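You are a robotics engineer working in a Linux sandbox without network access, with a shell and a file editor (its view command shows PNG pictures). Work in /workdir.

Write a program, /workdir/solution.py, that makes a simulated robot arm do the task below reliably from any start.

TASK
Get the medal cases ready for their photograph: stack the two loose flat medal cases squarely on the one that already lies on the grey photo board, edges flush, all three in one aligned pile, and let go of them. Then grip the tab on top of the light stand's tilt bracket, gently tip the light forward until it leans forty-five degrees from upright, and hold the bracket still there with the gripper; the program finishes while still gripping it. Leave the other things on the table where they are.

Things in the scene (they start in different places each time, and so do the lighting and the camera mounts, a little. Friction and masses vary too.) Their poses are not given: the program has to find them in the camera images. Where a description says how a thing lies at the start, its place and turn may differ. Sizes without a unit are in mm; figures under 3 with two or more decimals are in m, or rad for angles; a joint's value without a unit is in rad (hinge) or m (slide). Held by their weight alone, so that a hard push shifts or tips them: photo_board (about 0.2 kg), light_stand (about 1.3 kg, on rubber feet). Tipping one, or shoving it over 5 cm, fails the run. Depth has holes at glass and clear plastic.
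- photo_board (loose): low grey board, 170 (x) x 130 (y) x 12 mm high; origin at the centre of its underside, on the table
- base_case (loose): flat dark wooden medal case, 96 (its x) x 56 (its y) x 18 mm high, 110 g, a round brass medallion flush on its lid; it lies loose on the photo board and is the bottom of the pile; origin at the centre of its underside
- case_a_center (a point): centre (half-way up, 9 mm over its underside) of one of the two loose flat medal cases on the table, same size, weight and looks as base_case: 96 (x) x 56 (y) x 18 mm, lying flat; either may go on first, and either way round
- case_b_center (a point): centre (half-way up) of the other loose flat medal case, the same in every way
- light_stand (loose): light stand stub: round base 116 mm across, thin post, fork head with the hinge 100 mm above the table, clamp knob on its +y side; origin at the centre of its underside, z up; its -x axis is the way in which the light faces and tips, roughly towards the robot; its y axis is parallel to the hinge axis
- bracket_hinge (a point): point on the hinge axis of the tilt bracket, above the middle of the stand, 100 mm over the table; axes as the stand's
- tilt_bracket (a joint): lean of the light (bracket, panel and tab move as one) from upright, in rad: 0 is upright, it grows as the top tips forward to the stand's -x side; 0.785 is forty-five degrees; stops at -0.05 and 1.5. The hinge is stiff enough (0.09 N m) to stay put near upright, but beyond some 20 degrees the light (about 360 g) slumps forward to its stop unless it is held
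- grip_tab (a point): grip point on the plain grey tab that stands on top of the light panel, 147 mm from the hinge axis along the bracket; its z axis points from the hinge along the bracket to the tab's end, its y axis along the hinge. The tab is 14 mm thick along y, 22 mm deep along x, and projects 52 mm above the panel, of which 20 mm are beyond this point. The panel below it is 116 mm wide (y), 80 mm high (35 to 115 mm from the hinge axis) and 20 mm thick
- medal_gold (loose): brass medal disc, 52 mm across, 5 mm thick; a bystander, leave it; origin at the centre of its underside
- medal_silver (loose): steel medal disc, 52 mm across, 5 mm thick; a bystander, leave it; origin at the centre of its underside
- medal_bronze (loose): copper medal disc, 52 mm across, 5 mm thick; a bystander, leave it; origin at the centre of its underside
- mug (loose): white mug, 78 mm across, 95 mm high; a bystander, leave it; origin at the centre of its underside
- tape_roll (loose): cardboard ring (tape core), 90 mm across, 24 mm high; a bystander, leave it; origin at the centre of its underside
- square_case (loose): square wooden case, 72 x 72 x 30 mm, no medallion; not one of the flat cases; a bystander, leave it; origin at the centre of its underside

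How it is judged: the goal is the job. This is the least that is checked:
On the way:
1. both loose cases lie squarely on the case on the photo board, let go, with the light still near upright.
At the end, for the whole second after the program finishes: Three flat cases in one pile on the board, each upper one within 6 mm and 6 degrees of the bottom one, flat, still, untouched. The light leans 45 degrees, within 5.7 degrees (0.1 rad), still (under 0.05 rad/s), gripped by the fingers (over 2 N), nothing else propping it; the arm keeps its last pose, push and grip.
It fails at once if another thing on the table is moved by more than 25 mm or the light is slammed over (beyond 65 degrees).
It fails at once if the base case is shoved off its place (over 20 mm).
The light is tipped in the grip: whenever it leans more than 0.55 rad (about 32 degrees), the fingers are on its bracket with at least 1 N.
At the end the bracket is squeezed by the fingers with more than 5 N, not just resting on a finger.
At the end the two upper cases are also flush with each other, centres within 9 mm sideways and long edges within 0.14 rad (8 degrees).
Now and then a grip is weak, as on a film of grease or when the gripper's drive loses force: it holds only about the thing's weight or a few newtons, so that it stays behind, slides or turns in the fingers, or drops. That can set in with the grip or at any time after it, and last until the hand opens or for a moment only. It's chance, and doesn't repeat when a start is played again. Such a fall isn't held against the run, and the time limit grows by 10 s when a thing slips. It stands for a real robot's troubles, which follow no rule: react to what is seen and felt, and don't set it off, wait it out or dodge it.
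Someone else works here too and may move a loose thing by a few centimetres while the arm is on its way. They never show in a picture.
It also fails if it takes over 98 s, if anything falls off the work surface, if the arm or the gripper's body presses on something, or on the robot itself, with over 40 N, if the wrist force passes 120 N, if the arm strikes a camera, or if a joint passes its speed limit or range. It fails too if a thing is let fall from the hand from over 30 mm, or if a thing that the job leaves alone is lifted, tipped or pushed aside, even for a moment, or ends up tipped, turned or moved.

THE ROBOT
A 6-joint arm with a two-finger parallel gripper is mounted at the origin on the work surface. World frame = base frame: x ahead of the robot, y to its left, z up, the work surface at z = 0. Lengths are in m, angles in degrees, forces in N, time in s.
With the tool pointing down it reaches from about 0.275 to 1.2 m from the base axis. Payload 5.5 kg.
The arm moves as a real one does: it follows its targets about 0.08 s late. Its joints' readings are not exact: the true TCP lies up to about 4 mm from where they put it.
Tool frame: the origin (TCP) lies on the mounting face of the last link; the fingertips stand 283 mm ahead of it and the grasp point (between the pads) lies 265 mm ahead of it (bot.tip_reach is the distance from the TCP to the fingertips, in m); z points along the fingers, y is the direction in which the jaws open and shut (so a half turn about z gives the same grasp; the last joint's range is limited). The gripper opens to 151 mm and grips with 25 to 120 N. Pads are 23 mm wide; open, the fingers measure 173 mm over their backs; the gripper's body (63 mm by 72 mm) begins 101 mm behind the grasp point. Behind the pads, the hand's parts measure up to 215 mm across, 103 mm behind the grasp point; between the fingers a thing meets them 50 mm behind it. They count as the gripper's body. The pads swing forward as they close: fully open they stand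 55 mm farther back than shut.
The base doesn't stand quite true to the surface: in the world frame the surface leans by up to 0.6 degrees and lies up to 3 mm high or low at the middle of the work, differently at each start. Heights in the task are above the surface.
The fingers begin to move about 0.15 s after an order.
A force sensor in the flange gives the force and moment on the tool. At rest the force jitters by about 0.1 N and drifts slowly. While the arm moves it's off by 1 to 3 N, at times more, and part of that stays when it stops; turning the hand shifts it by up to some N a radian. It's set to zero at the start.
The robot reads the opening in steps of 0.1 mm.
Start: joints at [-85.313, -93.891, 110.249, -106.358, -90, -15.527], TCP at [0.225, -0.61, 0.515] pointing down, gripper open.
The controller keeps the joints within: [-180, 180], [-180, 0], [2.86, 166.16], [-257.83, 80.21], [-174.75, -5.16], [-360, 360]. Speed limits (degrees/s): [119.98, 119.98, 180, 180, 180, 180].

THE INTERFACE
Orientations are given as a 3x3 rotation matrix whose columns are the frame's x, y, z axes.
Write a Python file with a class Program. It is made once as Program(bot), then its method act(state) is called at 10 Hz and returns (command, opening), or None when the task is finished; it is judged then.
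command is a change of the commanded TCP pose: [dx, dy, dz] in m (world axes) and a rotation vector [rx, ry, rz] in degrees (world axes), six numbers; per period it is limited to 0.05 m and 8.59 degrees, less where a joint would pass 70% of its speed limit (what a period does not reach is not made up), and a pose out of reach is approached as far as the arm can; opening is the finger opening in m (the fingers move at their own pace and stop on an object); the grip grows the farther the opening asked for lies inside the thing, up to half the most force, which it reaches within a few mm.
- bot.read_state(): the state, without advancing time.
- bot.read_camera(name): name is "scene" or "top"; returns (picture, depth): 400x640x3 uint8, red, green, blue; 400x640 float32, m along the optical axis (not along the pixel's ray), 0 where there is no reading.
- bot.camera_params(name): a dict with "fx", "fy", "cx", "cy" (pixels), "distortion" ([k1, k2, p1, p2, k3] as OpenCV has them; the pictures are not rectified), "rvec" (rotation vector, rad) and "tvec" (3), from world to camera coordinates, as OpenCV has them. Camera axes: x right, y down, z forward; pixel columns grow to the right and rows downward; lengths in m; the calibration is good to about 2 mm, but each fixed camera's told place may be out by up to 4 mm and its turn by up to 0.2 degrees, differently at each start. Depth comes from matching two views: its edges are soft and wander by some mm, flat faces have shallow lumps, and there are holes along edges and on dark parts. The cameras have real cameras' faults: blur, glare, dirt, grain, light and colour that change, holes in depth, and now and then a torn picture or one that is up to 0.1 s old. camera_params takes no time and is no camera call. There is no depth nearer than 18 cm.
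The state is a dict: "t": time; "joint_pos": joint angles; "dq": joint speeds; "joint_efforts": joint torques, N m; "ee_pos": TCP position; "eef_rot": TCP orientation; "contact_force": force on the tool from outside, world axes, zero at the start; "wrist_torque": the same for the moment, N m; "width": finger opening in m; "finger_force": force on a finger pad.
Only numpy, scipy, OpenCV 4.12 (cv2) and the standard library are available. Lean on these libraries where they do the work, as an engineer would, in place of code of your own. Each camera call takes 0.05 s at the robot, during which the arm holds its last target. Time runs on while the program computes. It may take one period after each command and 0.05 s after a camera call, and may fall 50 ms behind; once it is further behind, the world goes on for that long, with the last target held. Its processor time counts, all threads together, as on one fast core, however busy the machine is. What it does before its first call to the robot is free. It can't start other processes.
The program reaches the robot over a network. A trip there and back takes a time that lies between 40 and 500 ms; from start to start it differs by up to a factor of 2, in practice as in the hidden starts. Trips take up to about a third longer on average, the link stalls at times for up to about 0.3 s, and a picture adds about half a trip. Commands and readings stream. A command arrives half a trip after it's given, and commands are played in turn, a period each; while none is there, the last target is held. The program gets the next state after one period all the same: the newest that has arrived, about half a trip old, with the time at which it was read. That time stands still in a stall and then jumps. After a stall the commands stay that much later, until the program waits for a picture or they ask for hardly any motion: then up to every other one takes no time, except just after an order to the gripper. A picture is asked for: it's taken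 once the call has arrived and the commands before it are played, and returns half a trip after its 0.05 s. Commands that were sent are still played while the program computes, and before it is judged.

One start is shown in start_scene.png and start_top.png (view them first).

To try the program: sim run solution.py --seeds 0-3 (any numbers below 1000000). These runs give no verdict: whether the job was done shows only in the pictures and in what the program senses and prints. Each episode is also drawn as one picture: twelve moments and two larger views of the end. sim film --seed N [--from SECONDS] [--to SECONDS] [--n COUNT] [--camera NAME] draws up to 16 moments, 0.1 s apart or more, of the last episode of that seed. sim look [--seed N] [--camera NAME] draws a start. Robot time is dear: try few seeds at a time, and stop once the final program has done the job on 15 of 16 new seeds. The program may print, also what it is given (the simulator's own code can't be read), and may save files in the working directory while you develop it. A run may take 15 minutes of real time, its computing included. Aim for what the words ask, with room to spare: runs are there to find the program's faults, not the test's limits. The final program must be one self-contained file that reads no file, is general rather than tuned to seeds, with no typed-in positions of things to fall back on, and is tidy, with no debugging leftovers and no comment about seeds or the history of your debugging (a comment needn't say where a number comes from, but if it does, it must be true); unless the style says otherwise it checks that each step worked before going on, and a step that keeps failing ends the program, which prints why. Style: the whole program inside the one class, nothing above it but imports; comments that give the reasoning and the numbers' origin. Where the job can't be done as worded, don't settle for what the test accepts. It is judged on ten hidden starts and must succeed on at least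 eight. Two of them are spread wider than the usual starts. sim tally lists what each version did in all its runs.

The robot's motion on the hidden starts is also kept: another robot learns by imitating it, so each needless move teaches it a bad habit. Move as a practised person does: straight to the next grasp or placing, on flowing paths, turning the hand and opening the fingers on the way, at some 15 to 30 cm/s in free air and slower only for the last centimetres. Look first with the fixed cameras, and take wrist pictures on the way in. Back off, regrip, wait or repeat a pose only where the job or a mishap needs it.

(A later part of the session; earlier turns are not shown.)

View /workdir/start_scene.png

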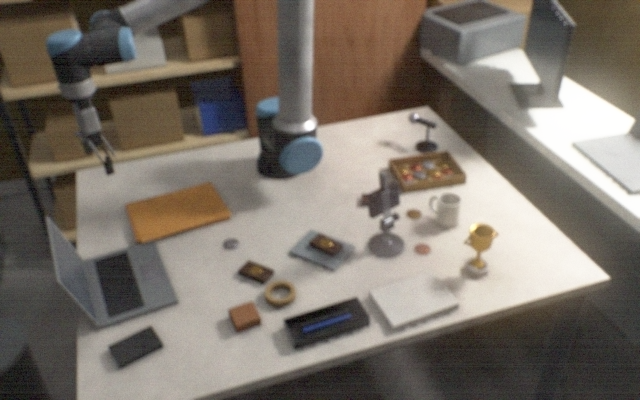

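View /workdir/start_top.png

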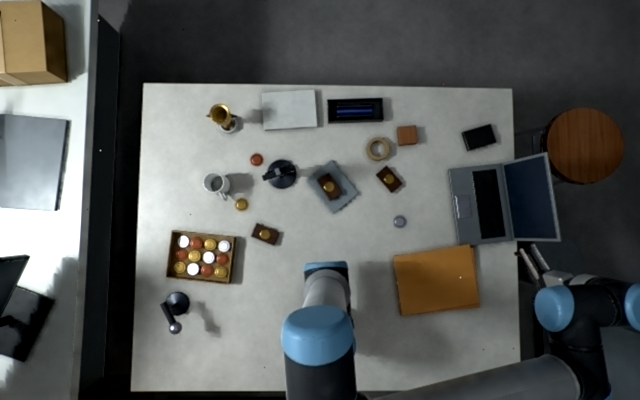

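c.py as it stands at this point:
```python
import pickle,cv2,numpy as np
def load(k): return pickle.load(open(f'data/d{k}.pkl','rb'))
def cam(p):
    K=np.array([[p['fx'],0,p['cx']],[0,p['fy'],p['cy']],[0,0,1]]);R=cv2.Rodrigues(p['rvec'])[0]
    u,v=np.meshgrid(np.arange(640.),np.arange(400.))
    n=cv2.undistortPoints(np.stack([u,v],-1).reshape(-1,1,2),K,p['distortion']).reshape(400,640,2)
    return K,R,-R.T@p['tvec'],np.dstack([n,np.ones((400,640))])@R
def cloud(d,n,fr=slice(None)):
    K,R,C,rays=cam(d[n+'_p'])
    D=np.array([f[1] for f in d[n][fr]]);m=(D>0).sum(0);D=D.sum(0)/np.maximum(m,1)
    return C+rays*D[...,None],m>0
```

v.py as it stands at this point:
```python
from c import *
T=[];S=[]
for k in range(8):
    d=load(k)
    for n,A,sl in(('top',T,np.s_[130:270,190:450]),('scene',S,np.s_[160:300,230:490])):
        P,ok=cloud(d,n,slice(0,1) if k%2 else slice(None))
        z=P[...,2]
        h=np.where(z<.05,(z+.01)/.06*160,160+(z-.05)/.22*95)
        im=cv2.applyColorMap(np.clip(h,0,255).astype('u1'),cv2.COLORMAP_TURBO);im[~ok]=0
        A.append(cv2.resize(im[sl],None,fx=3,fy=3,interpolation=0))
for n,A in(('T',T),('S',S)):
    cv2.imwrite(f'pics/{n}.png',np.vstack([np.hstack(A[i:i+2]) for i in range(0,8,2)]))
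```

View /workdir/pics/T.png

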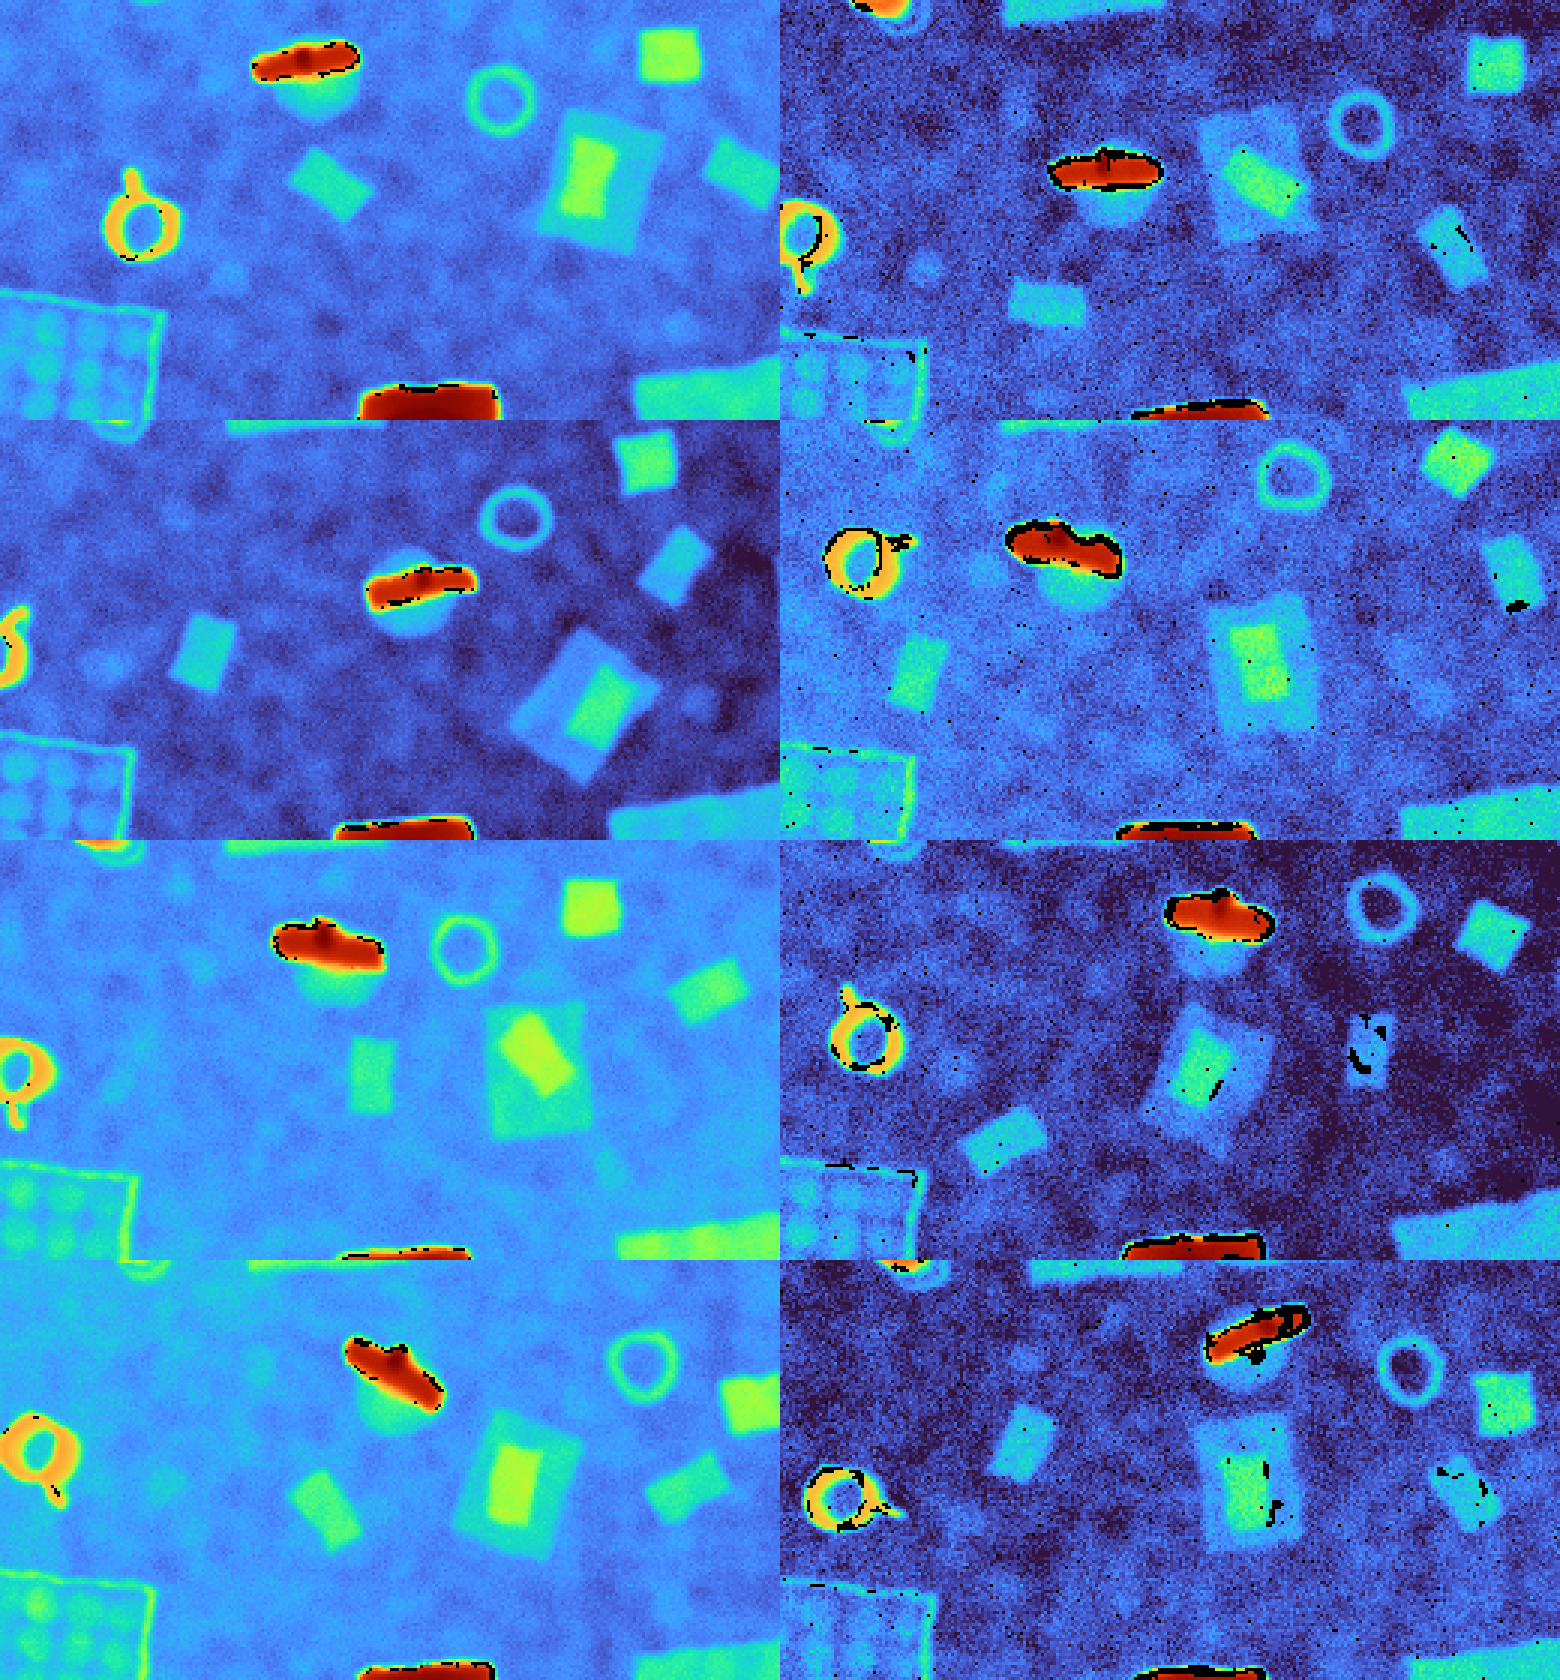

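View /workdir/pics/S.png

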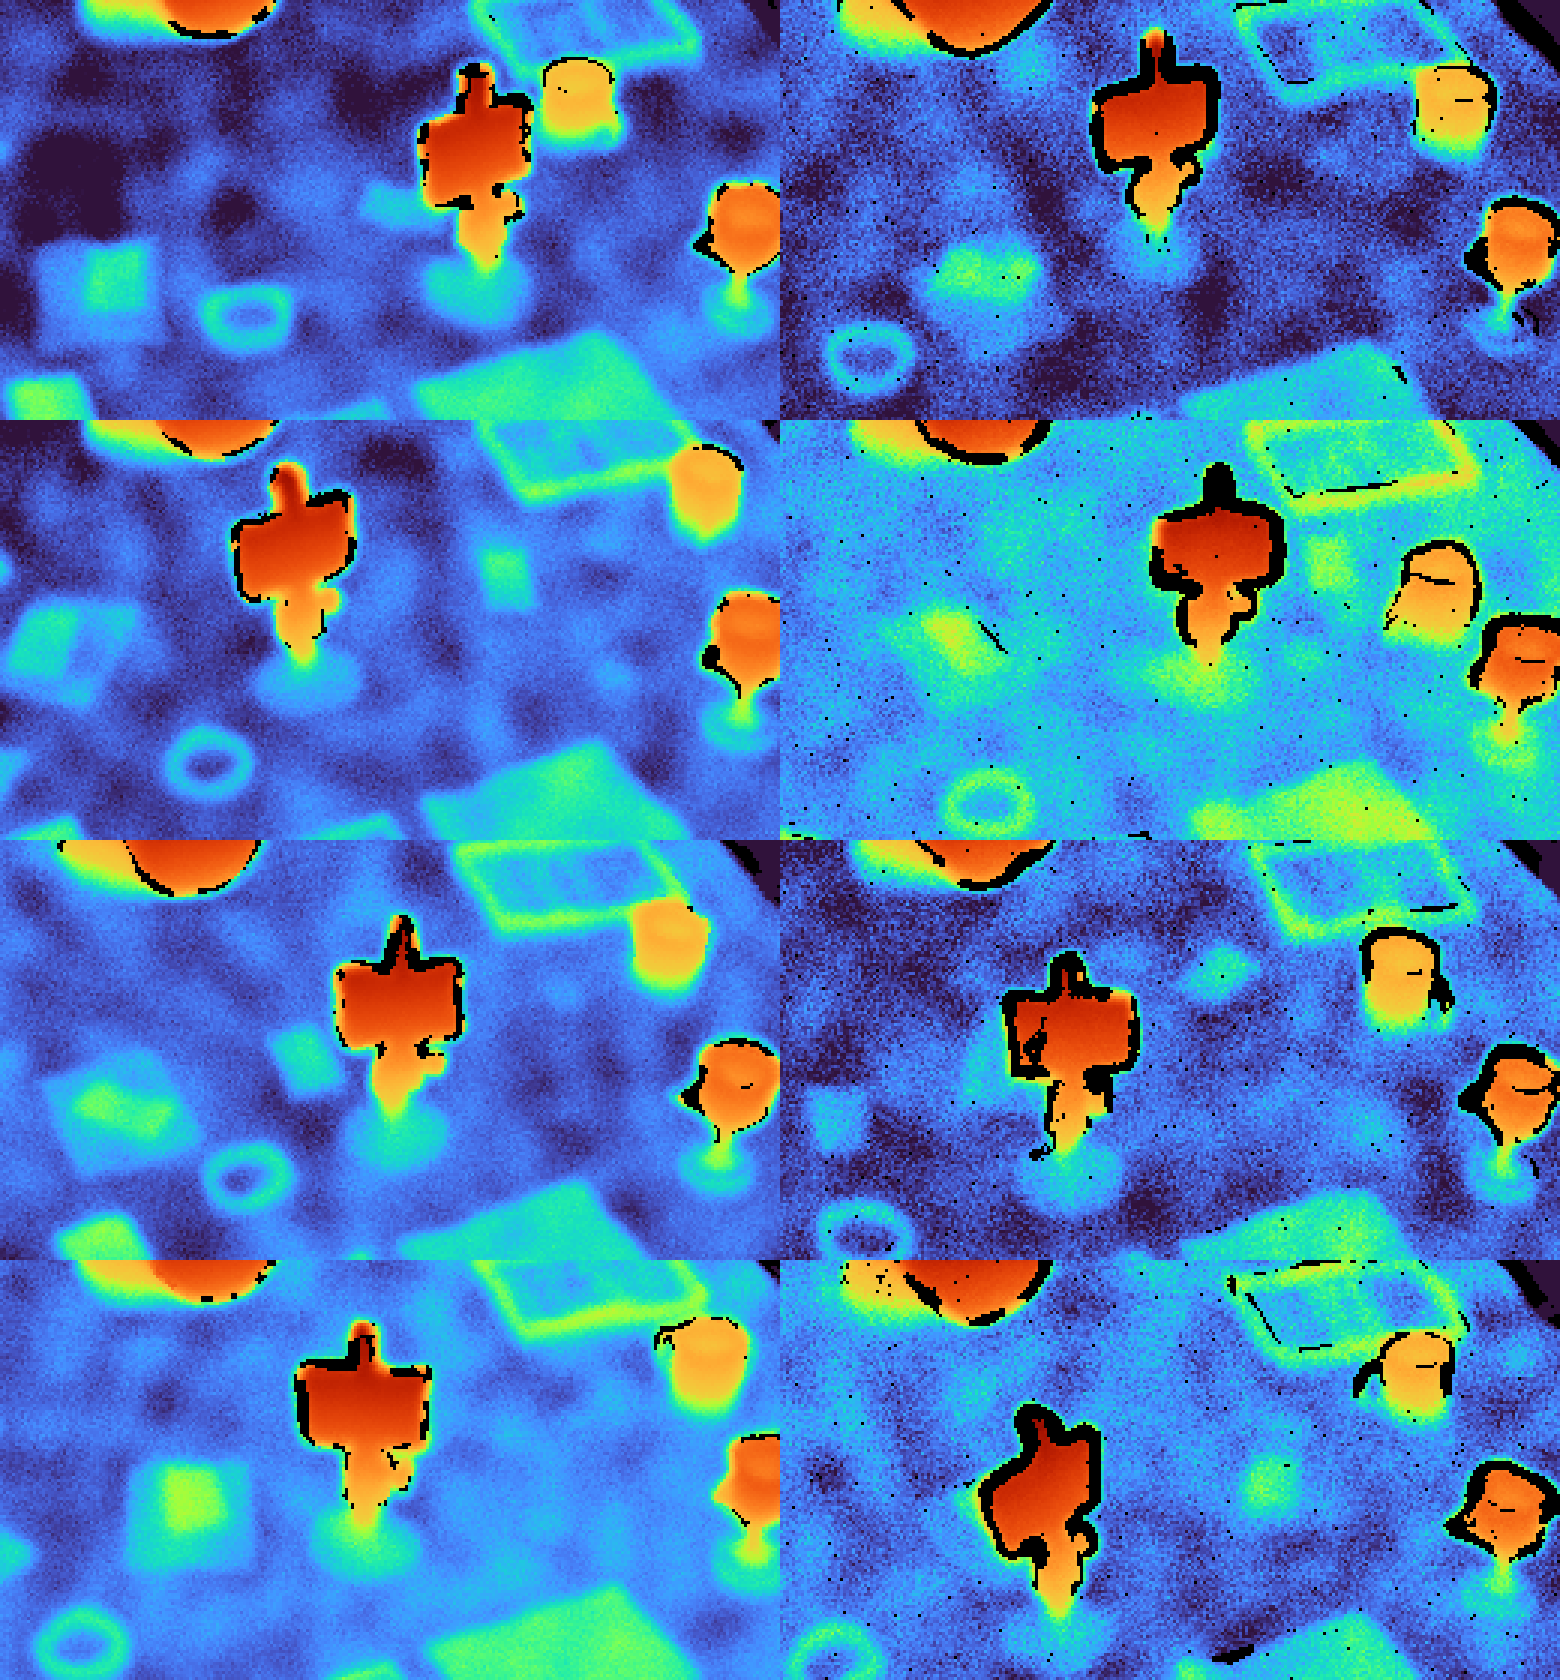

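```bash
cd /workdir; cat > v.py <<'E'
from c import *
from scipy import ndimage as N
rows=[];rows2=[]
for k in range(8):
    d=load(k);P,ok=cloud(d,'top');z=P[...,2]
    m=ok&(P[...,0]>.25)&(P[...,0]<.75)&(abs(P[...,1])<.45)
    A=np.dstack([P[...,:2]-[.5,0],np.ones_like(z)]);s=m&(abs(z)<.015)
    for t in(.006,.004,.004): c=np.linalg.lstsq(A[s],z[s],rcond=None)[0];h=z-A@c;s=m&(abs(h)<t)
    print(k,c.round(4))
    hs=cv2.medianBlur(np.where(ok,h,0).astype('f4'),3)
    pts=[]
    for lo,hi in((.010,.018),(.021,.030)):
        L,n=N.label(hs>lo)
        for i in range(1,n+1):
            q=L==i
            if 300<q.sum()<460 and abs(np.median(h[q])-hi)<.004:
                r=cv2.minAreaRect(P[q][:,:2].astype('f4'))
                if max(r[1])/min(r[1])>1.35 and max(r[1])<.12: pts.append(P[q].mean(0))
    q=m&(h>.19)&(h<.28)&(P[...,0]>.35);st=np.median(P[q],0);st[2]=.13
    def crop(n,p,r,f):
        c=d[n+'_p'];K=cam(c)[0];u=cv2.projectPoints(p[None],c['rvec'],c['tvec'],K,c['distortion'])[0].ravel()
        return cv2.resize(cv2.getRectSubPix(d[n][0][0],(2*r,2*r),tuple(np.round(u)+.5))[...,::-1],None,fx=f,fy=f,interpolation=0)
    pts=(pts+pts)[:3]
    rows.append(np.hstack([crop(n,p,22,6) for n in('top','scene') for p in pts]))
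    rows2.append(np.hstack([crop('top',st,28,7),crop('scene',st,49,4)]))
cv2.imwrite('pics/T.png',np.vstack(rows));cv2.imwrite('pics/S.png',np.vstack([np.hstack(rows2[i:i+2]) for i in range(0,8,2)]))
E
python3 v.py
```

View /workdir/pics/T.png

View /workdir/pics/S.png

```text
0 [0.0109 0.0003 0.0038]
1 [-0.0099  0.0022 -0.0023]
2 [ 0.0037  0.0066 -0.0021]
3 [0.0011 0.007  0.0018]
4 [-0.0049 -0.0013  0.0087]
5 [-0.0018  0.0081 -0.005 ]
6 [0.0069 0.0073 0.0083]
7 [-0.007  -0.0027 -0.0026]
```

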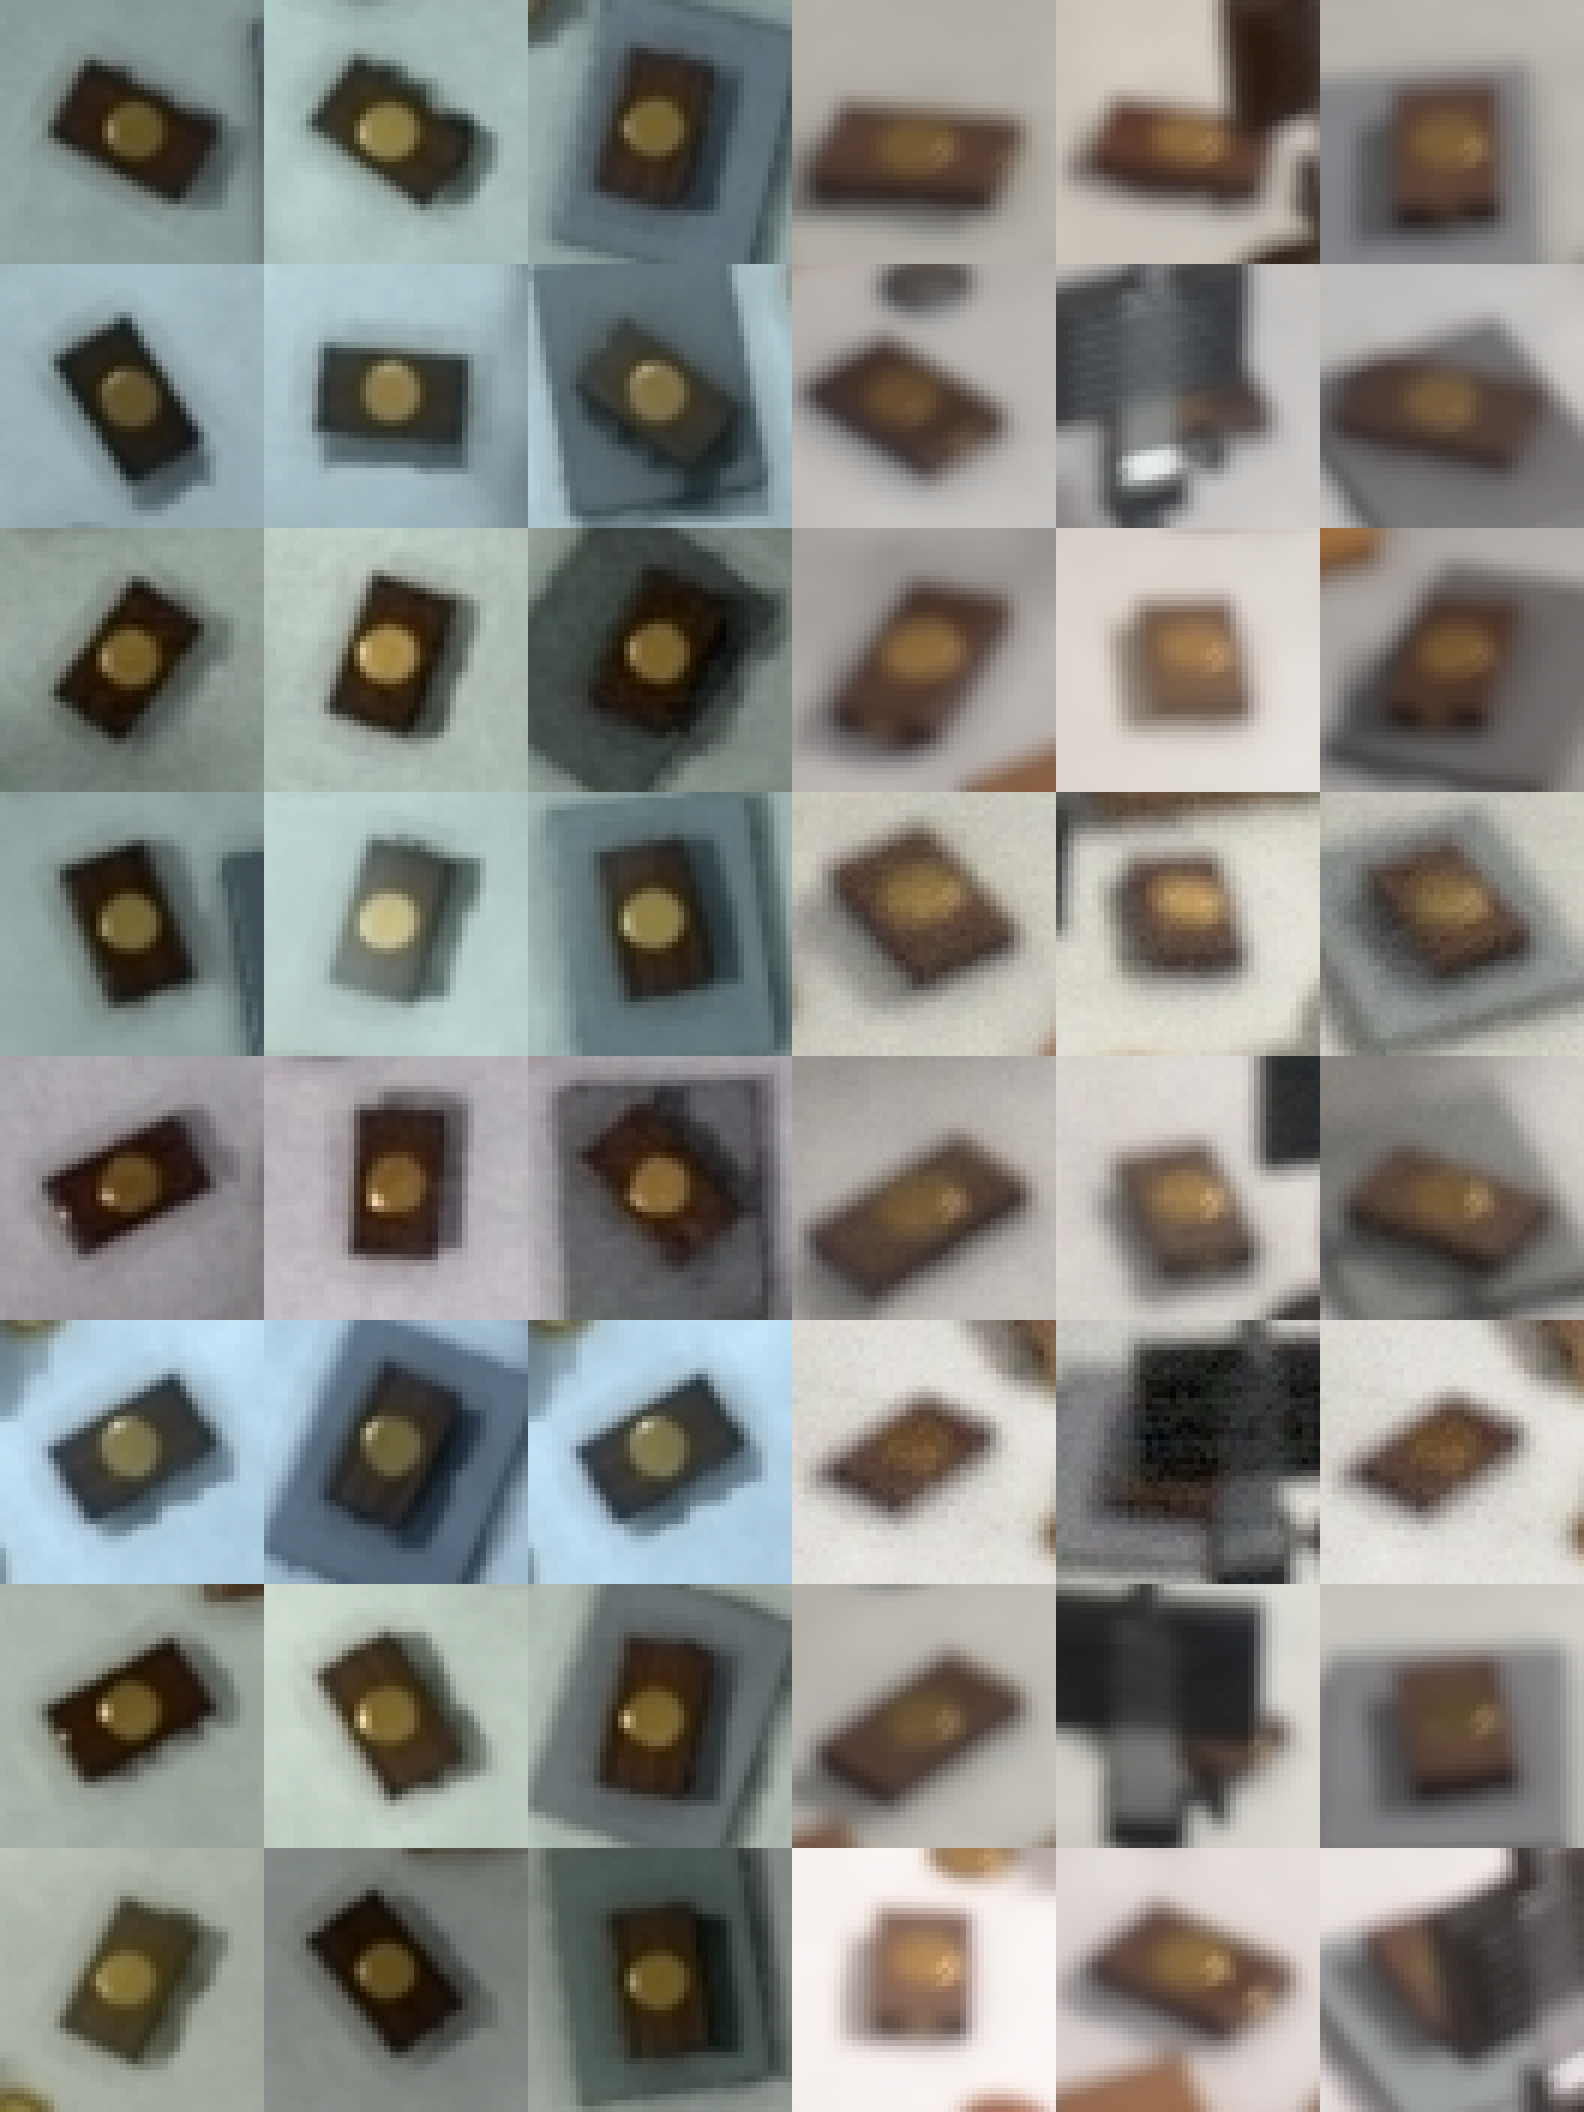

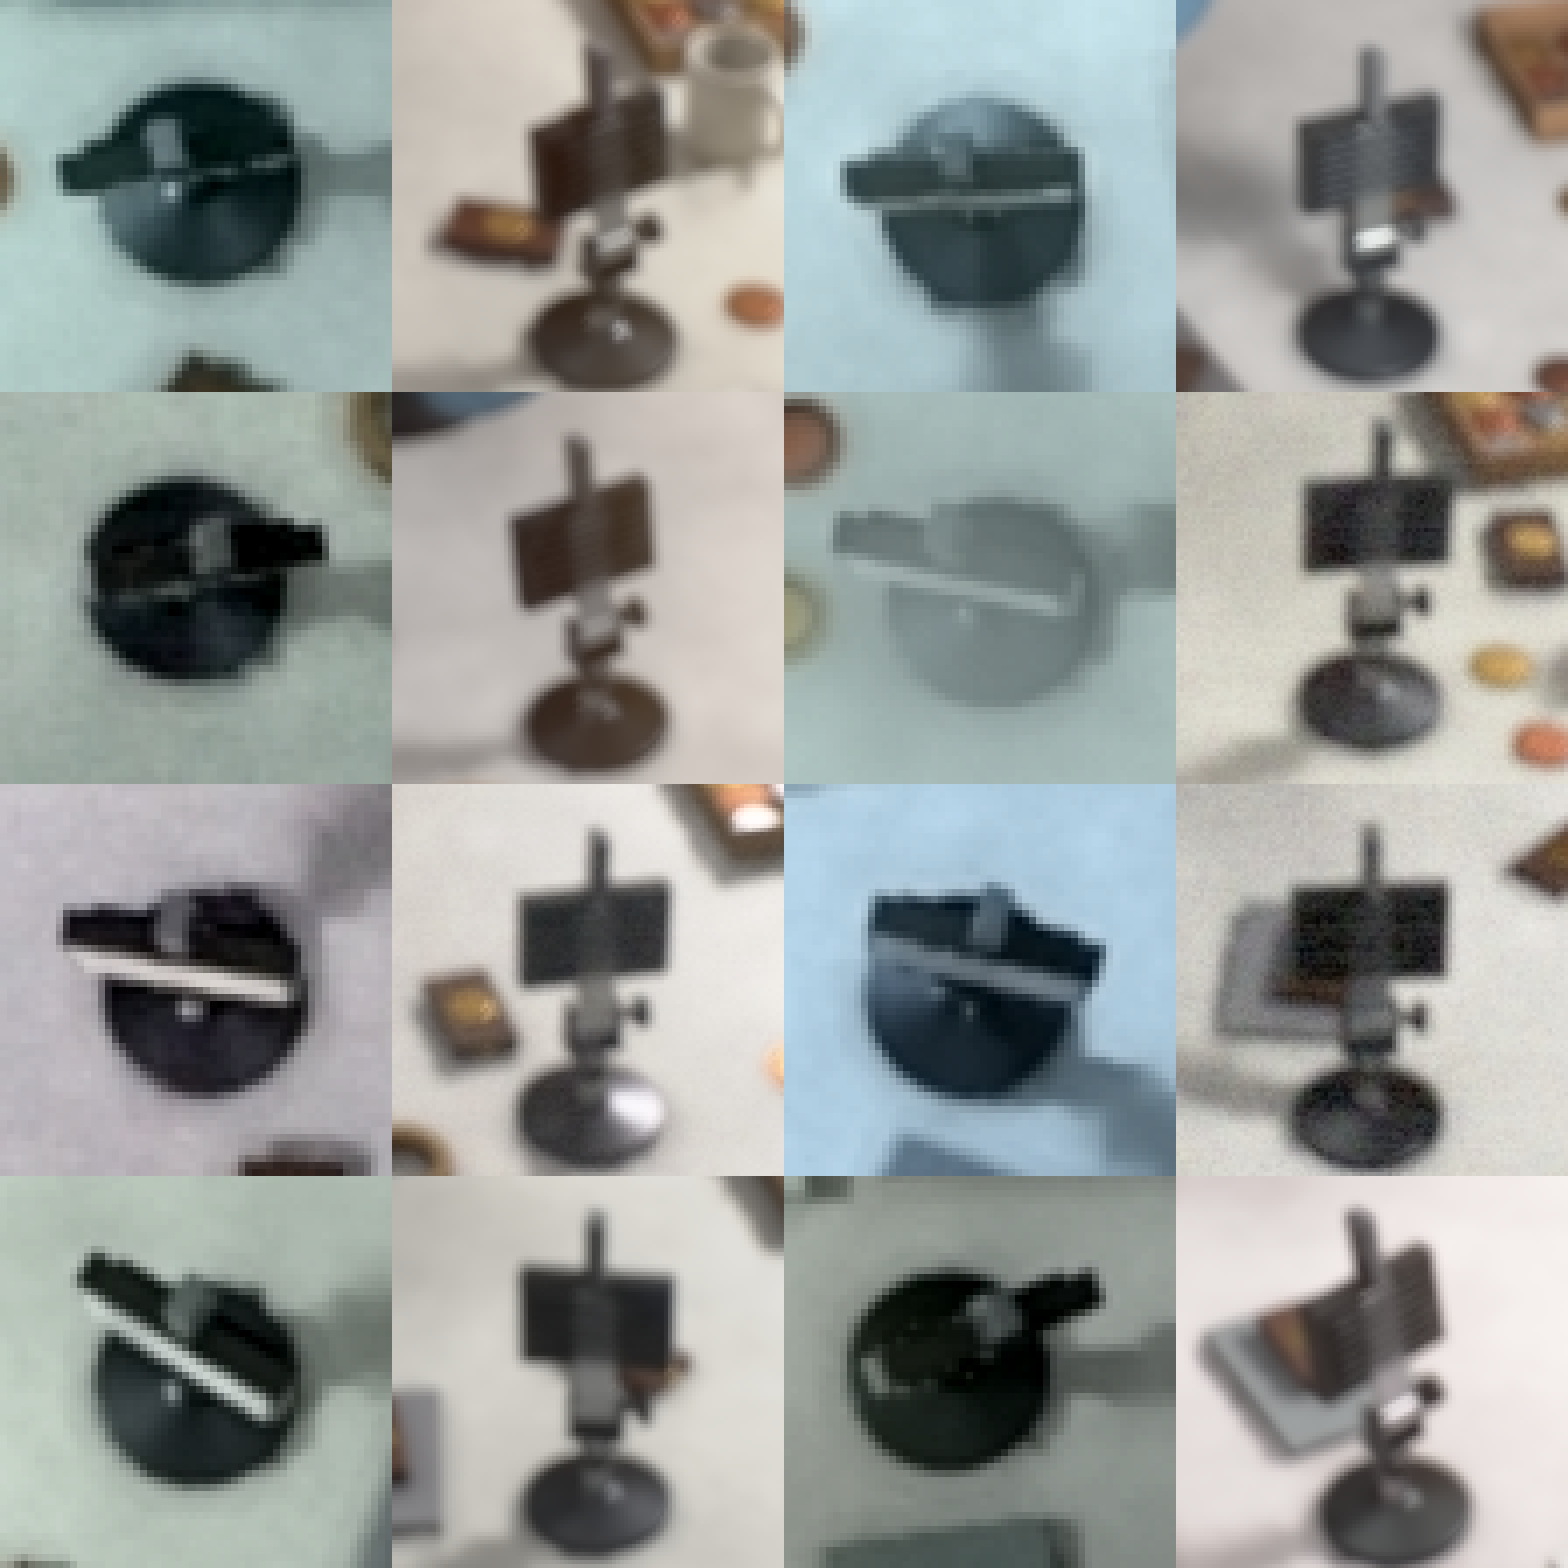

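```bash
cd /workdir; cat > k.py <<'E'
import numpy as np
q=np.radians([-85.31299028,-93.89034355,110.24839782,-106.35807544,-89.99888263,-15.5271733])
for d,a in(([.1807,0,0,.17415,.11985,.11655],[0,-.6127,-.57155,0,0,0]),([.1273,0,0,.163941,.1157,.0922],[0,-.612,-.5723,0,0,0]),([.181,0,0,.174,.12,.1],[0,-.613,-.571,0,0,0])):
  al=np.radians([90,0,0,90,-90,0]);T=np.diag([-1.,-1,1,1])
  for i in range(6):
    c,s,ca,sa=np.cos(q[i]),np.sin(q[i]),np.cos(al[i]),np.sin(al[i])
    T=T@np.array([[c,-s*ca,s*sa,a[i]*c],[s,c*ca,-c*sa,a[i]*s],[0,sa,ca,d[i]],[0,0,0,1]]);print(T[:3,3].round(4))
  print(T.round(4))
E
python3 k.py; sim look --seed 0 --camera x; sim look --seed 0; ls pics run
```

```text
[0.     0.     0.1807]
[-0.0034  0.0414  0.792 ]
[ 0.0414 -0.5051  0.631 ]
[ 0.215  -0.4909  0.631 ]
[ 0.2248 -0.6104  0.631 ]
[ 0.2248 -0.6104  0.5145]
[[-0.9384 -0.3455  0.      0.2248]
 [-0.3455  0.9384  0.     -0.6104]
 [-0.     -0.     -1.      0.5145]
 [ 0.      0.      0.      1.    ]]
[0.     0.     0.1273]
[-0.0034  0.0414  0.7379]
[ 0.0415 -0.5059  0.5767]
[ 0.2049 -0.4925  0.5767]
[ 0.2143 -0.6078  0.5767]
[ 0.2143 -0.6078  0.4845]
[[-0.9384 -0.3455  0.      0.2143]
 [-0.3455  0.9384  0.     -0.6078]
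 [-0.     -0.     -1.      0.4845]
 [ 0.      0.      0.      1.    ]]
[0.    0.    0.181]
[-0.0034  0.0415  0.7926]
[ 0.0414 -0.5046  0.6318]
[ 0.2148 -0.4904  0.6318]
[ 0.2246 -0.61    0.6318]
[ 0.2246 -0.61    0.5318]
[[-0.9384 -0.3455  0.      0.2246]
 [-0.3455  0.9384  0.     -0.61  ]
 [-0.     -0.     -1.      0.5318]
 [ 0.      0.      0.      1.    ]]
picture: /workdir/pics/look_2.png
pics:
S.png
T.png
look_2.png
refused: cameras: scene, top
ls: cannot access 'run': No such file or directory
```

```bash
cd /workdir; cat > per.py <<'E'
from c import *
import itertools,time
from scipy.special import ndtr
from scipy.optimize import least_squares
from scipy.spatial.transform import Rotation as Rot
from types import SimpleNamespace as NS
def box(lo,hi): return np.array(list(itertools.product(*zip(lo,hi))))
def disc(r,z,n=20):
    a=np.arange(n)*2*np.pi/n;r=r*2/(1+np.cos(np.pi/n));return np.c_[r*np.cos(a),r*np.sin(a),np.full(n,z)]
def Rz(a): c,s=np.cos(a),np.sin(a);return np.array([[c,-s,0],[s,c,0],[0,0,1]])
def Ry(a): c,s=np.cos(a),np.sin(a);return np.array([[c,0,s],[0,1,0],[-s,0,c]])
def view(d,n,fr):
    p=d[n+'_p'];K,R,C,rays=cam(p);rgb,D=d[n][fr]
    v=NS(name=n,K=K,R=R,C=C.copy(),rays=rays,k=p['distortion'],D=D,raw=rgb)
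    P=C+rays*D[...,None];m=(D>0)&(abs(P[...,2])<.012)&(P[...,0]>.25)&(P[...,0]<.7)&(abs(P[...,1])<.4)
    w=np.median(rgb[m],0);im=rgb/w
    v.im=(im@np.array([[1,0,-1],[-.5,1,-.5],[.13,.13,.13]]).T).astype('f4')
    return v
def proj(v,P):
    c=(P-v.C)@v.R.T;n=c[...,:2]/c[...,2:];r=(n**2).sum(-1,keepdims=True)
    return n*(1+v.k[0]*r+v.k[1]*r*r)*v.K[0,0]+v.K[:2,2]
def edges(v,P,pix):
    uv=proj(v,P);h=uv[cv2.convexHull(uv.astype('f4'),returnPoints=False)[:,0]]
    e=np.roll(h,-1,0)-h;n=e[:,::-1]*[-1,1]/np.hypot(*e.T)[:,None]
    return n@pix.T-(n*h).sum(1)[:,None]
def cover(v,P,pix,blur,grow):
    d=edges(v,P,pix)+grow
    return ndtr(d.min(0)/blur) if len(P)>12 else ndtr(np.partition(d,1,axis=0)[:2]/blur).prod(0)
def fit(jobs,x0,sig,rounds=2):
    # jobs: (view,pix,partsfn,blur)
    W=[np.ones(len(j[1])) for j in jobs];out=[None]*len(jobs)
    obs=[j[0].im[j[1][:,1].astype(int),j[1][:,0].astype(int)] for j in jobs]
    def res(u):
        x=x0+u*sig;r=[]
        for i,(v,pix,parts,blur) in enumerate(jobs):
            free=np.ones(len(pix));B=[]
            for P in parts(x):
                a=cover(v,P,pix,blur,0);B.append(a*free);free=free*(1-a)
            B=np.array(B+[free,*(free*((pix-pix.mean(0))/20).T)])
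            Bw=B*W[i];col=np.linalg.solve(Bw@B.T+1e-2*np.eye(len(B)),Bw@obs[i]);e=obs[i]-B.T@col
            out[i]=(e,col,B);r.append((e*np.sqrt(W[i])[:,None]).ravel()/.05)
        return np.concatenate(r+[u])
    u=np.zeros(len(x0))
    for k in range(rounds):
        s=least_squares(res,u,method='lm',ftol=3e-3,xtol=1e-3,max_nfev=8*(len(u)+1),diff_step=None,x_scale=1.)
        u=s.x;res(u)
        for i in range(len(jobs)):
            e=(out[i][0]**2).sum(1);W[i]=1/(1+e/(4*np.median(e)))
    return x0+u*sig,out
BOX=box((-.048,-.028,-.018),(.048,.028,0));LID=BOX[BOX[:,2]==0];FOOT=BOX[BOX[:,2]<0];MED=disc(.020,0)
def pixels(v,parts,band):
    uv=proj(v,np.vstack(parts));lo=np.floor(uv.min(0)-band);hi=uv.max(0)+band+1
    pix=np.stack(np.meshgrid(np.arange(lo[0],hi[0]),np.arange(lo[1],hi[1])),-1).reshape(-1,2)
    return pix[np.max([edges(v,P,pix).min(0) for P in parts],0)>-band]
def fitcase(v,c,yaw):
    def parts(x):
        R=Rz(x[2]);t=np.array([x[0],x[1],c[2]]);f=FOOT@R.T+t
        return [MED@R.T+t,LID@R.T+t,BOX@R.T+t,np.vstack([f,f+[x[3],x[4],0]])]
    x=np.array([c[0],c[1],yaw,.001,-.008]);pix=pixels(v,parts(x)[2:3],4.5)
    x,out=fit([(v,pix,parts,.65 if v.name=='top' else 1.4)],x,np.array([.02,.02,.3,.02,.02]))
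    return x,out[0],pix
def vis(v,pix,out,S=6,sz=44):
    e,col,B=out;p=(pix-pix.min(0)).astype(int);o=[]
    Mi=np.linalg.inv(np.array([[1,0,-1],[-.5,1,-.5],[.13,.13,.13]]))
    for a in(B.T@col+e,B.T@col):
        im=np.zeros((120,120,3));im[p[:,1],p[:,0]]=a@Mi.T*200
        o.append(cv2.resize(np.clip(im[:sz,:sz,::-1],0,255).astype('u1'),None,fx=S,fy=S,interpolation=0))
    return np.hstack(o)
def search(v,plane,lo,hi,zl,n):
    g=np.stack(np.meshgrid(np.arange(lo[0],hi[0],.004),np.arange(lo[1],hi[1],.004)),-1)
    P=np.dstack([g,g@plane[:2]+plane[2]+zl]);uv=proj(v,P).astype('f4')
    Q=v.C+v.rays*v.D[...,None];h=(Q[...,2]-Q[...,:2]@plane[:2]-plane[2]).astype('f4')
    h=cv2.medianBlur(np.where(v.D>0,np.clip(h,0,.06),zl).astype('f4'),3)
    F=cv2.remap(np.dstack([v.im[...,0],v.im[...,2],h*15]),uv,None,cv2.INTER_LINEAR)
    a=np.arange(-17,18)*.004;X,Y=np.meshgrid(a,a);S=[]
    yaws=np.arange(12)*np.pi/12
    for y in yaws:
        l,w=X*np.cos(y)+Y*np.sin(y),Y*np.cos(y)-X*np.sin(y)
        b=ndtr((.048-abs(l))/.003)*ndtr((.028-abs(w))/.003);m=ndtr((.02-np.hypot(X,Y))/.003)
        S.append(cv2.matchTemplate(F,np.dstack([.17*b+.35*m,-.25*b+.17*m,.27*b]).astype('f4'),cv2.TM_CCOEFF_NORMED))
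    S=np.array(S);best=S.max(0);r=[]
    for i in range(n):
        j=np.unravel_index(best.argmax(),best.shape);k=(j[0]+17,j[1]+17)
        r.append((best[j],P[k],yaws[S[:,j[0],j[1]].argmax()],np.median(F[k[0]-5:k[0]+6,k[1]-5:k[1]+6,2])/15));cv2.circle(best,(int(j[1]),int(j[0])),12,-1,-1)
    return r
def table(d):
    P,ok=cloud(d,'top',slice(0,1));z=P[...,2];m=ok&(P[...,0]>.25)&(P[...,0]<.75)&(abs(P[...,1])<.45)
    A=np.dstack([P[...,:2],np.ones_like(z)]);s=m&(abs(z)<.015)
    for t in(.006,.005,.005): c=np.linalg.lstsq(A[s],z[s],rcond=None)[0];h=z-A@c;s=m&(abs(h)<t)
    return c
if __name__=='__main__':
  np.set_printoptions(suppress=True,precision=1,linewidth=200);rows=[]
  for k in range(8):
    d=load(k);pl=table(d);v=view(d,'top',0);t=time.time();r=search(v,pl,(.1,-.65),(.9,.65),.022,5)
    print(k,'t%.3f'%(time.time()-t),[(round(float(a[0]),2),round(a[3]*1e3)) for a in r])
    for s,c,yaw,h in r[:3]:
        c=c.copy();c[2]+=(.030 if h>.024 else .018)-.022;X={};row=[]
        for n in('top','scene'):
            X[n]=[]
            for f in range(3):
                v=view(d,n,f);t=time.time();x,out,pix=fitcase(v,c,yaw);t=time.time()-t;X[n].append(x[:3]*[1e3,1e3,57.3])
            row.append(vis(v,pix,out,3))
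        rows.append(np.hstack(row));a,b=np.array(X['top']),np.array(X['scene'])
        print('  ',a.mean(0),a.std(0),'diff',b.mean(0)-a.mean(0),b.std(0),'%.3f'%t)
  cv2.imwrite('pics/T.png',np.vstack([np.hstack(rows[i:i+3]) for i in range(0,24,3)]))
E
OMP_NUM_THREADS=1 python3 per.py
```

View /workdir/pics/T.png

```text
0 t0.109 [(0.94, 18), (0.92, 18), (0.88, 29), (0.78, 31), (0.69, 60)]
   [ 535.2 -391.3   62.6] [0. 0. 0.] diff [16.4 -3.4  1. ] [0. 0. 0.] 0.049
   [507.5 147.1  56. ] [0. 0. 0.] diff [12.9 -7.5  2.8] [0. 0. 0.] 0.074
   [ 524.  -185.   166.5] [0.  0.1 0.1] diff [14.  -4.1 -0.8] [0. 0. 0.] 0.069
1 t0.158 [(0.9, 17), (0.89, 16), (0.85, 30), (0.78, 29), (0.68, 60)]
   [ 439.4 -314.6   29.7] [0. 0. 0.] diff [11.  -8.6 -0.2] [0. 0. 0.] 0.041
   [379.9 212.9  84. ] [0. 0. 0.] diff [-36.6  -3.1 -13.2] [0.  0.  0.1] 0.055
   [534.7 -65.3  52.1] [0. 0. 0.] diff [ 6.7 -8.   1.3] [0.  0.  0.1] 0.051
2 t0.117 [(0.93, 19), (0.92, 18), (0.85, 31), (0.78, 32), (0.71, 60)]
   [ 594.1 -339.5  144.3] [0.1 0.  0.1] diff [ 0.1  3.2 -0. ] [0. 0. 0.] 0.044
   [471.3 279.6 163.4] [0.1 0.  0.1] diff [-2.7  1.3 -1.6] [0. 0. 0.] 0.043
   [ 406.9 -235.9  154.2] [0.1 0.1 0.6] diff [-2.   3.6 -1.2] [0.  0.  0.1] 0.036
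3 t0.109 [(0.93, 20), (0.9, 27), (0.88, 18), (0.79, 30), (0.72, 60)]
   [ 568.9 -403.4   19.2] [0. 0. 0.] diff [-11.9   0.2  -0.1] [0.2 0.1 0.3] 0.073
   [460.  -72.8  10.8] [0. 0. 0.] diff [-13.6   2.5  -0.2] [0.1 0.  0.2] 0.076
   [447.1 361.9 163.2] [0. 0. 0.] diff [-15.7   5.3  -0.4] [0.2 0.2 0.2] 0.049
4 t0.117 [(0.93, 20), (0.9, 16), (0.88, 33), (0.78, 31), (0.64, 60)]
   [ 583.  -373.8  117.7] [0.1 0.  0.1] diff [18.2 -4.2  0.6] [0.  0.1 0.1] 0.048
   [469.8  60.5  -2.3] [0.  0.1 0.1] diff [16.2 -4.8 -1.5] [0.1 0.  0.1] 0.038
   [ 496.7 -147.8   42.2] [0.1 0.1 0.4] diff [16.1 -3.9 -1.6] [0.  0.2 0.3] 0.043
5 t0.100 [(0.88, 18), (0.85, 16), (0.84, 30), (0.76, 29), (0.58, 60)]
   [374.8 255.9 120.2] [0. 0. 0.] diff [ 0.3 -5.7  0.8] [0.1 0.1 0. ] 0.043
   [ 485.4 -217.6  173.8] [0. 0. 0.] diff [ 0.2 -5.1  1.7] [0.3 0.1 0.3] 0.036
   [465.4   3.1 153.1] [0.  0.  0.1] diff [-21.3   3.    0.9] [4.8 2.7 1.2] 0.034
6 t0.102 [(0.92, 17), (0.9, 18), (0.88, 30), (0.79, 30), (0.69, 60)]
   [ 483.2 -315.6  121.1] [0. 0. 0.] diff [11.4 -0.6  0.4] [0. 0. 0.] 0.043
   [441.1 145.   31.8] [0. 0. 0.] diff [-10.2  14.7 -32.1] [0.  0.2 0.4] 0.074
   [479.2 -90.  169.4] [0. 0. 0.] diff [ 9.1  0.4 -1. ] [0. 0. 0.] 0.044
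7 t0.130 [(0.93, 16), (0.91, 19), (0.87, 30), (0.76, 27), (0.7, 60)]
   [ 480.6 -324.3   37.8] [0.1 0.  0.1] diff [-3.7  0.1 -1.1] [0.  0.  0.1] 0.039
   [535.6 257.4 154.5] [0.  0.  0.1] diff [-9.4  2.4 -3.6] [0.  0.  0.1] 0.040
   [478.3 -38.9   8. ] [0.  0.  0.1] diff [-4.6  9.1  5.7] [0.  0.1 0.1] 0.055
```

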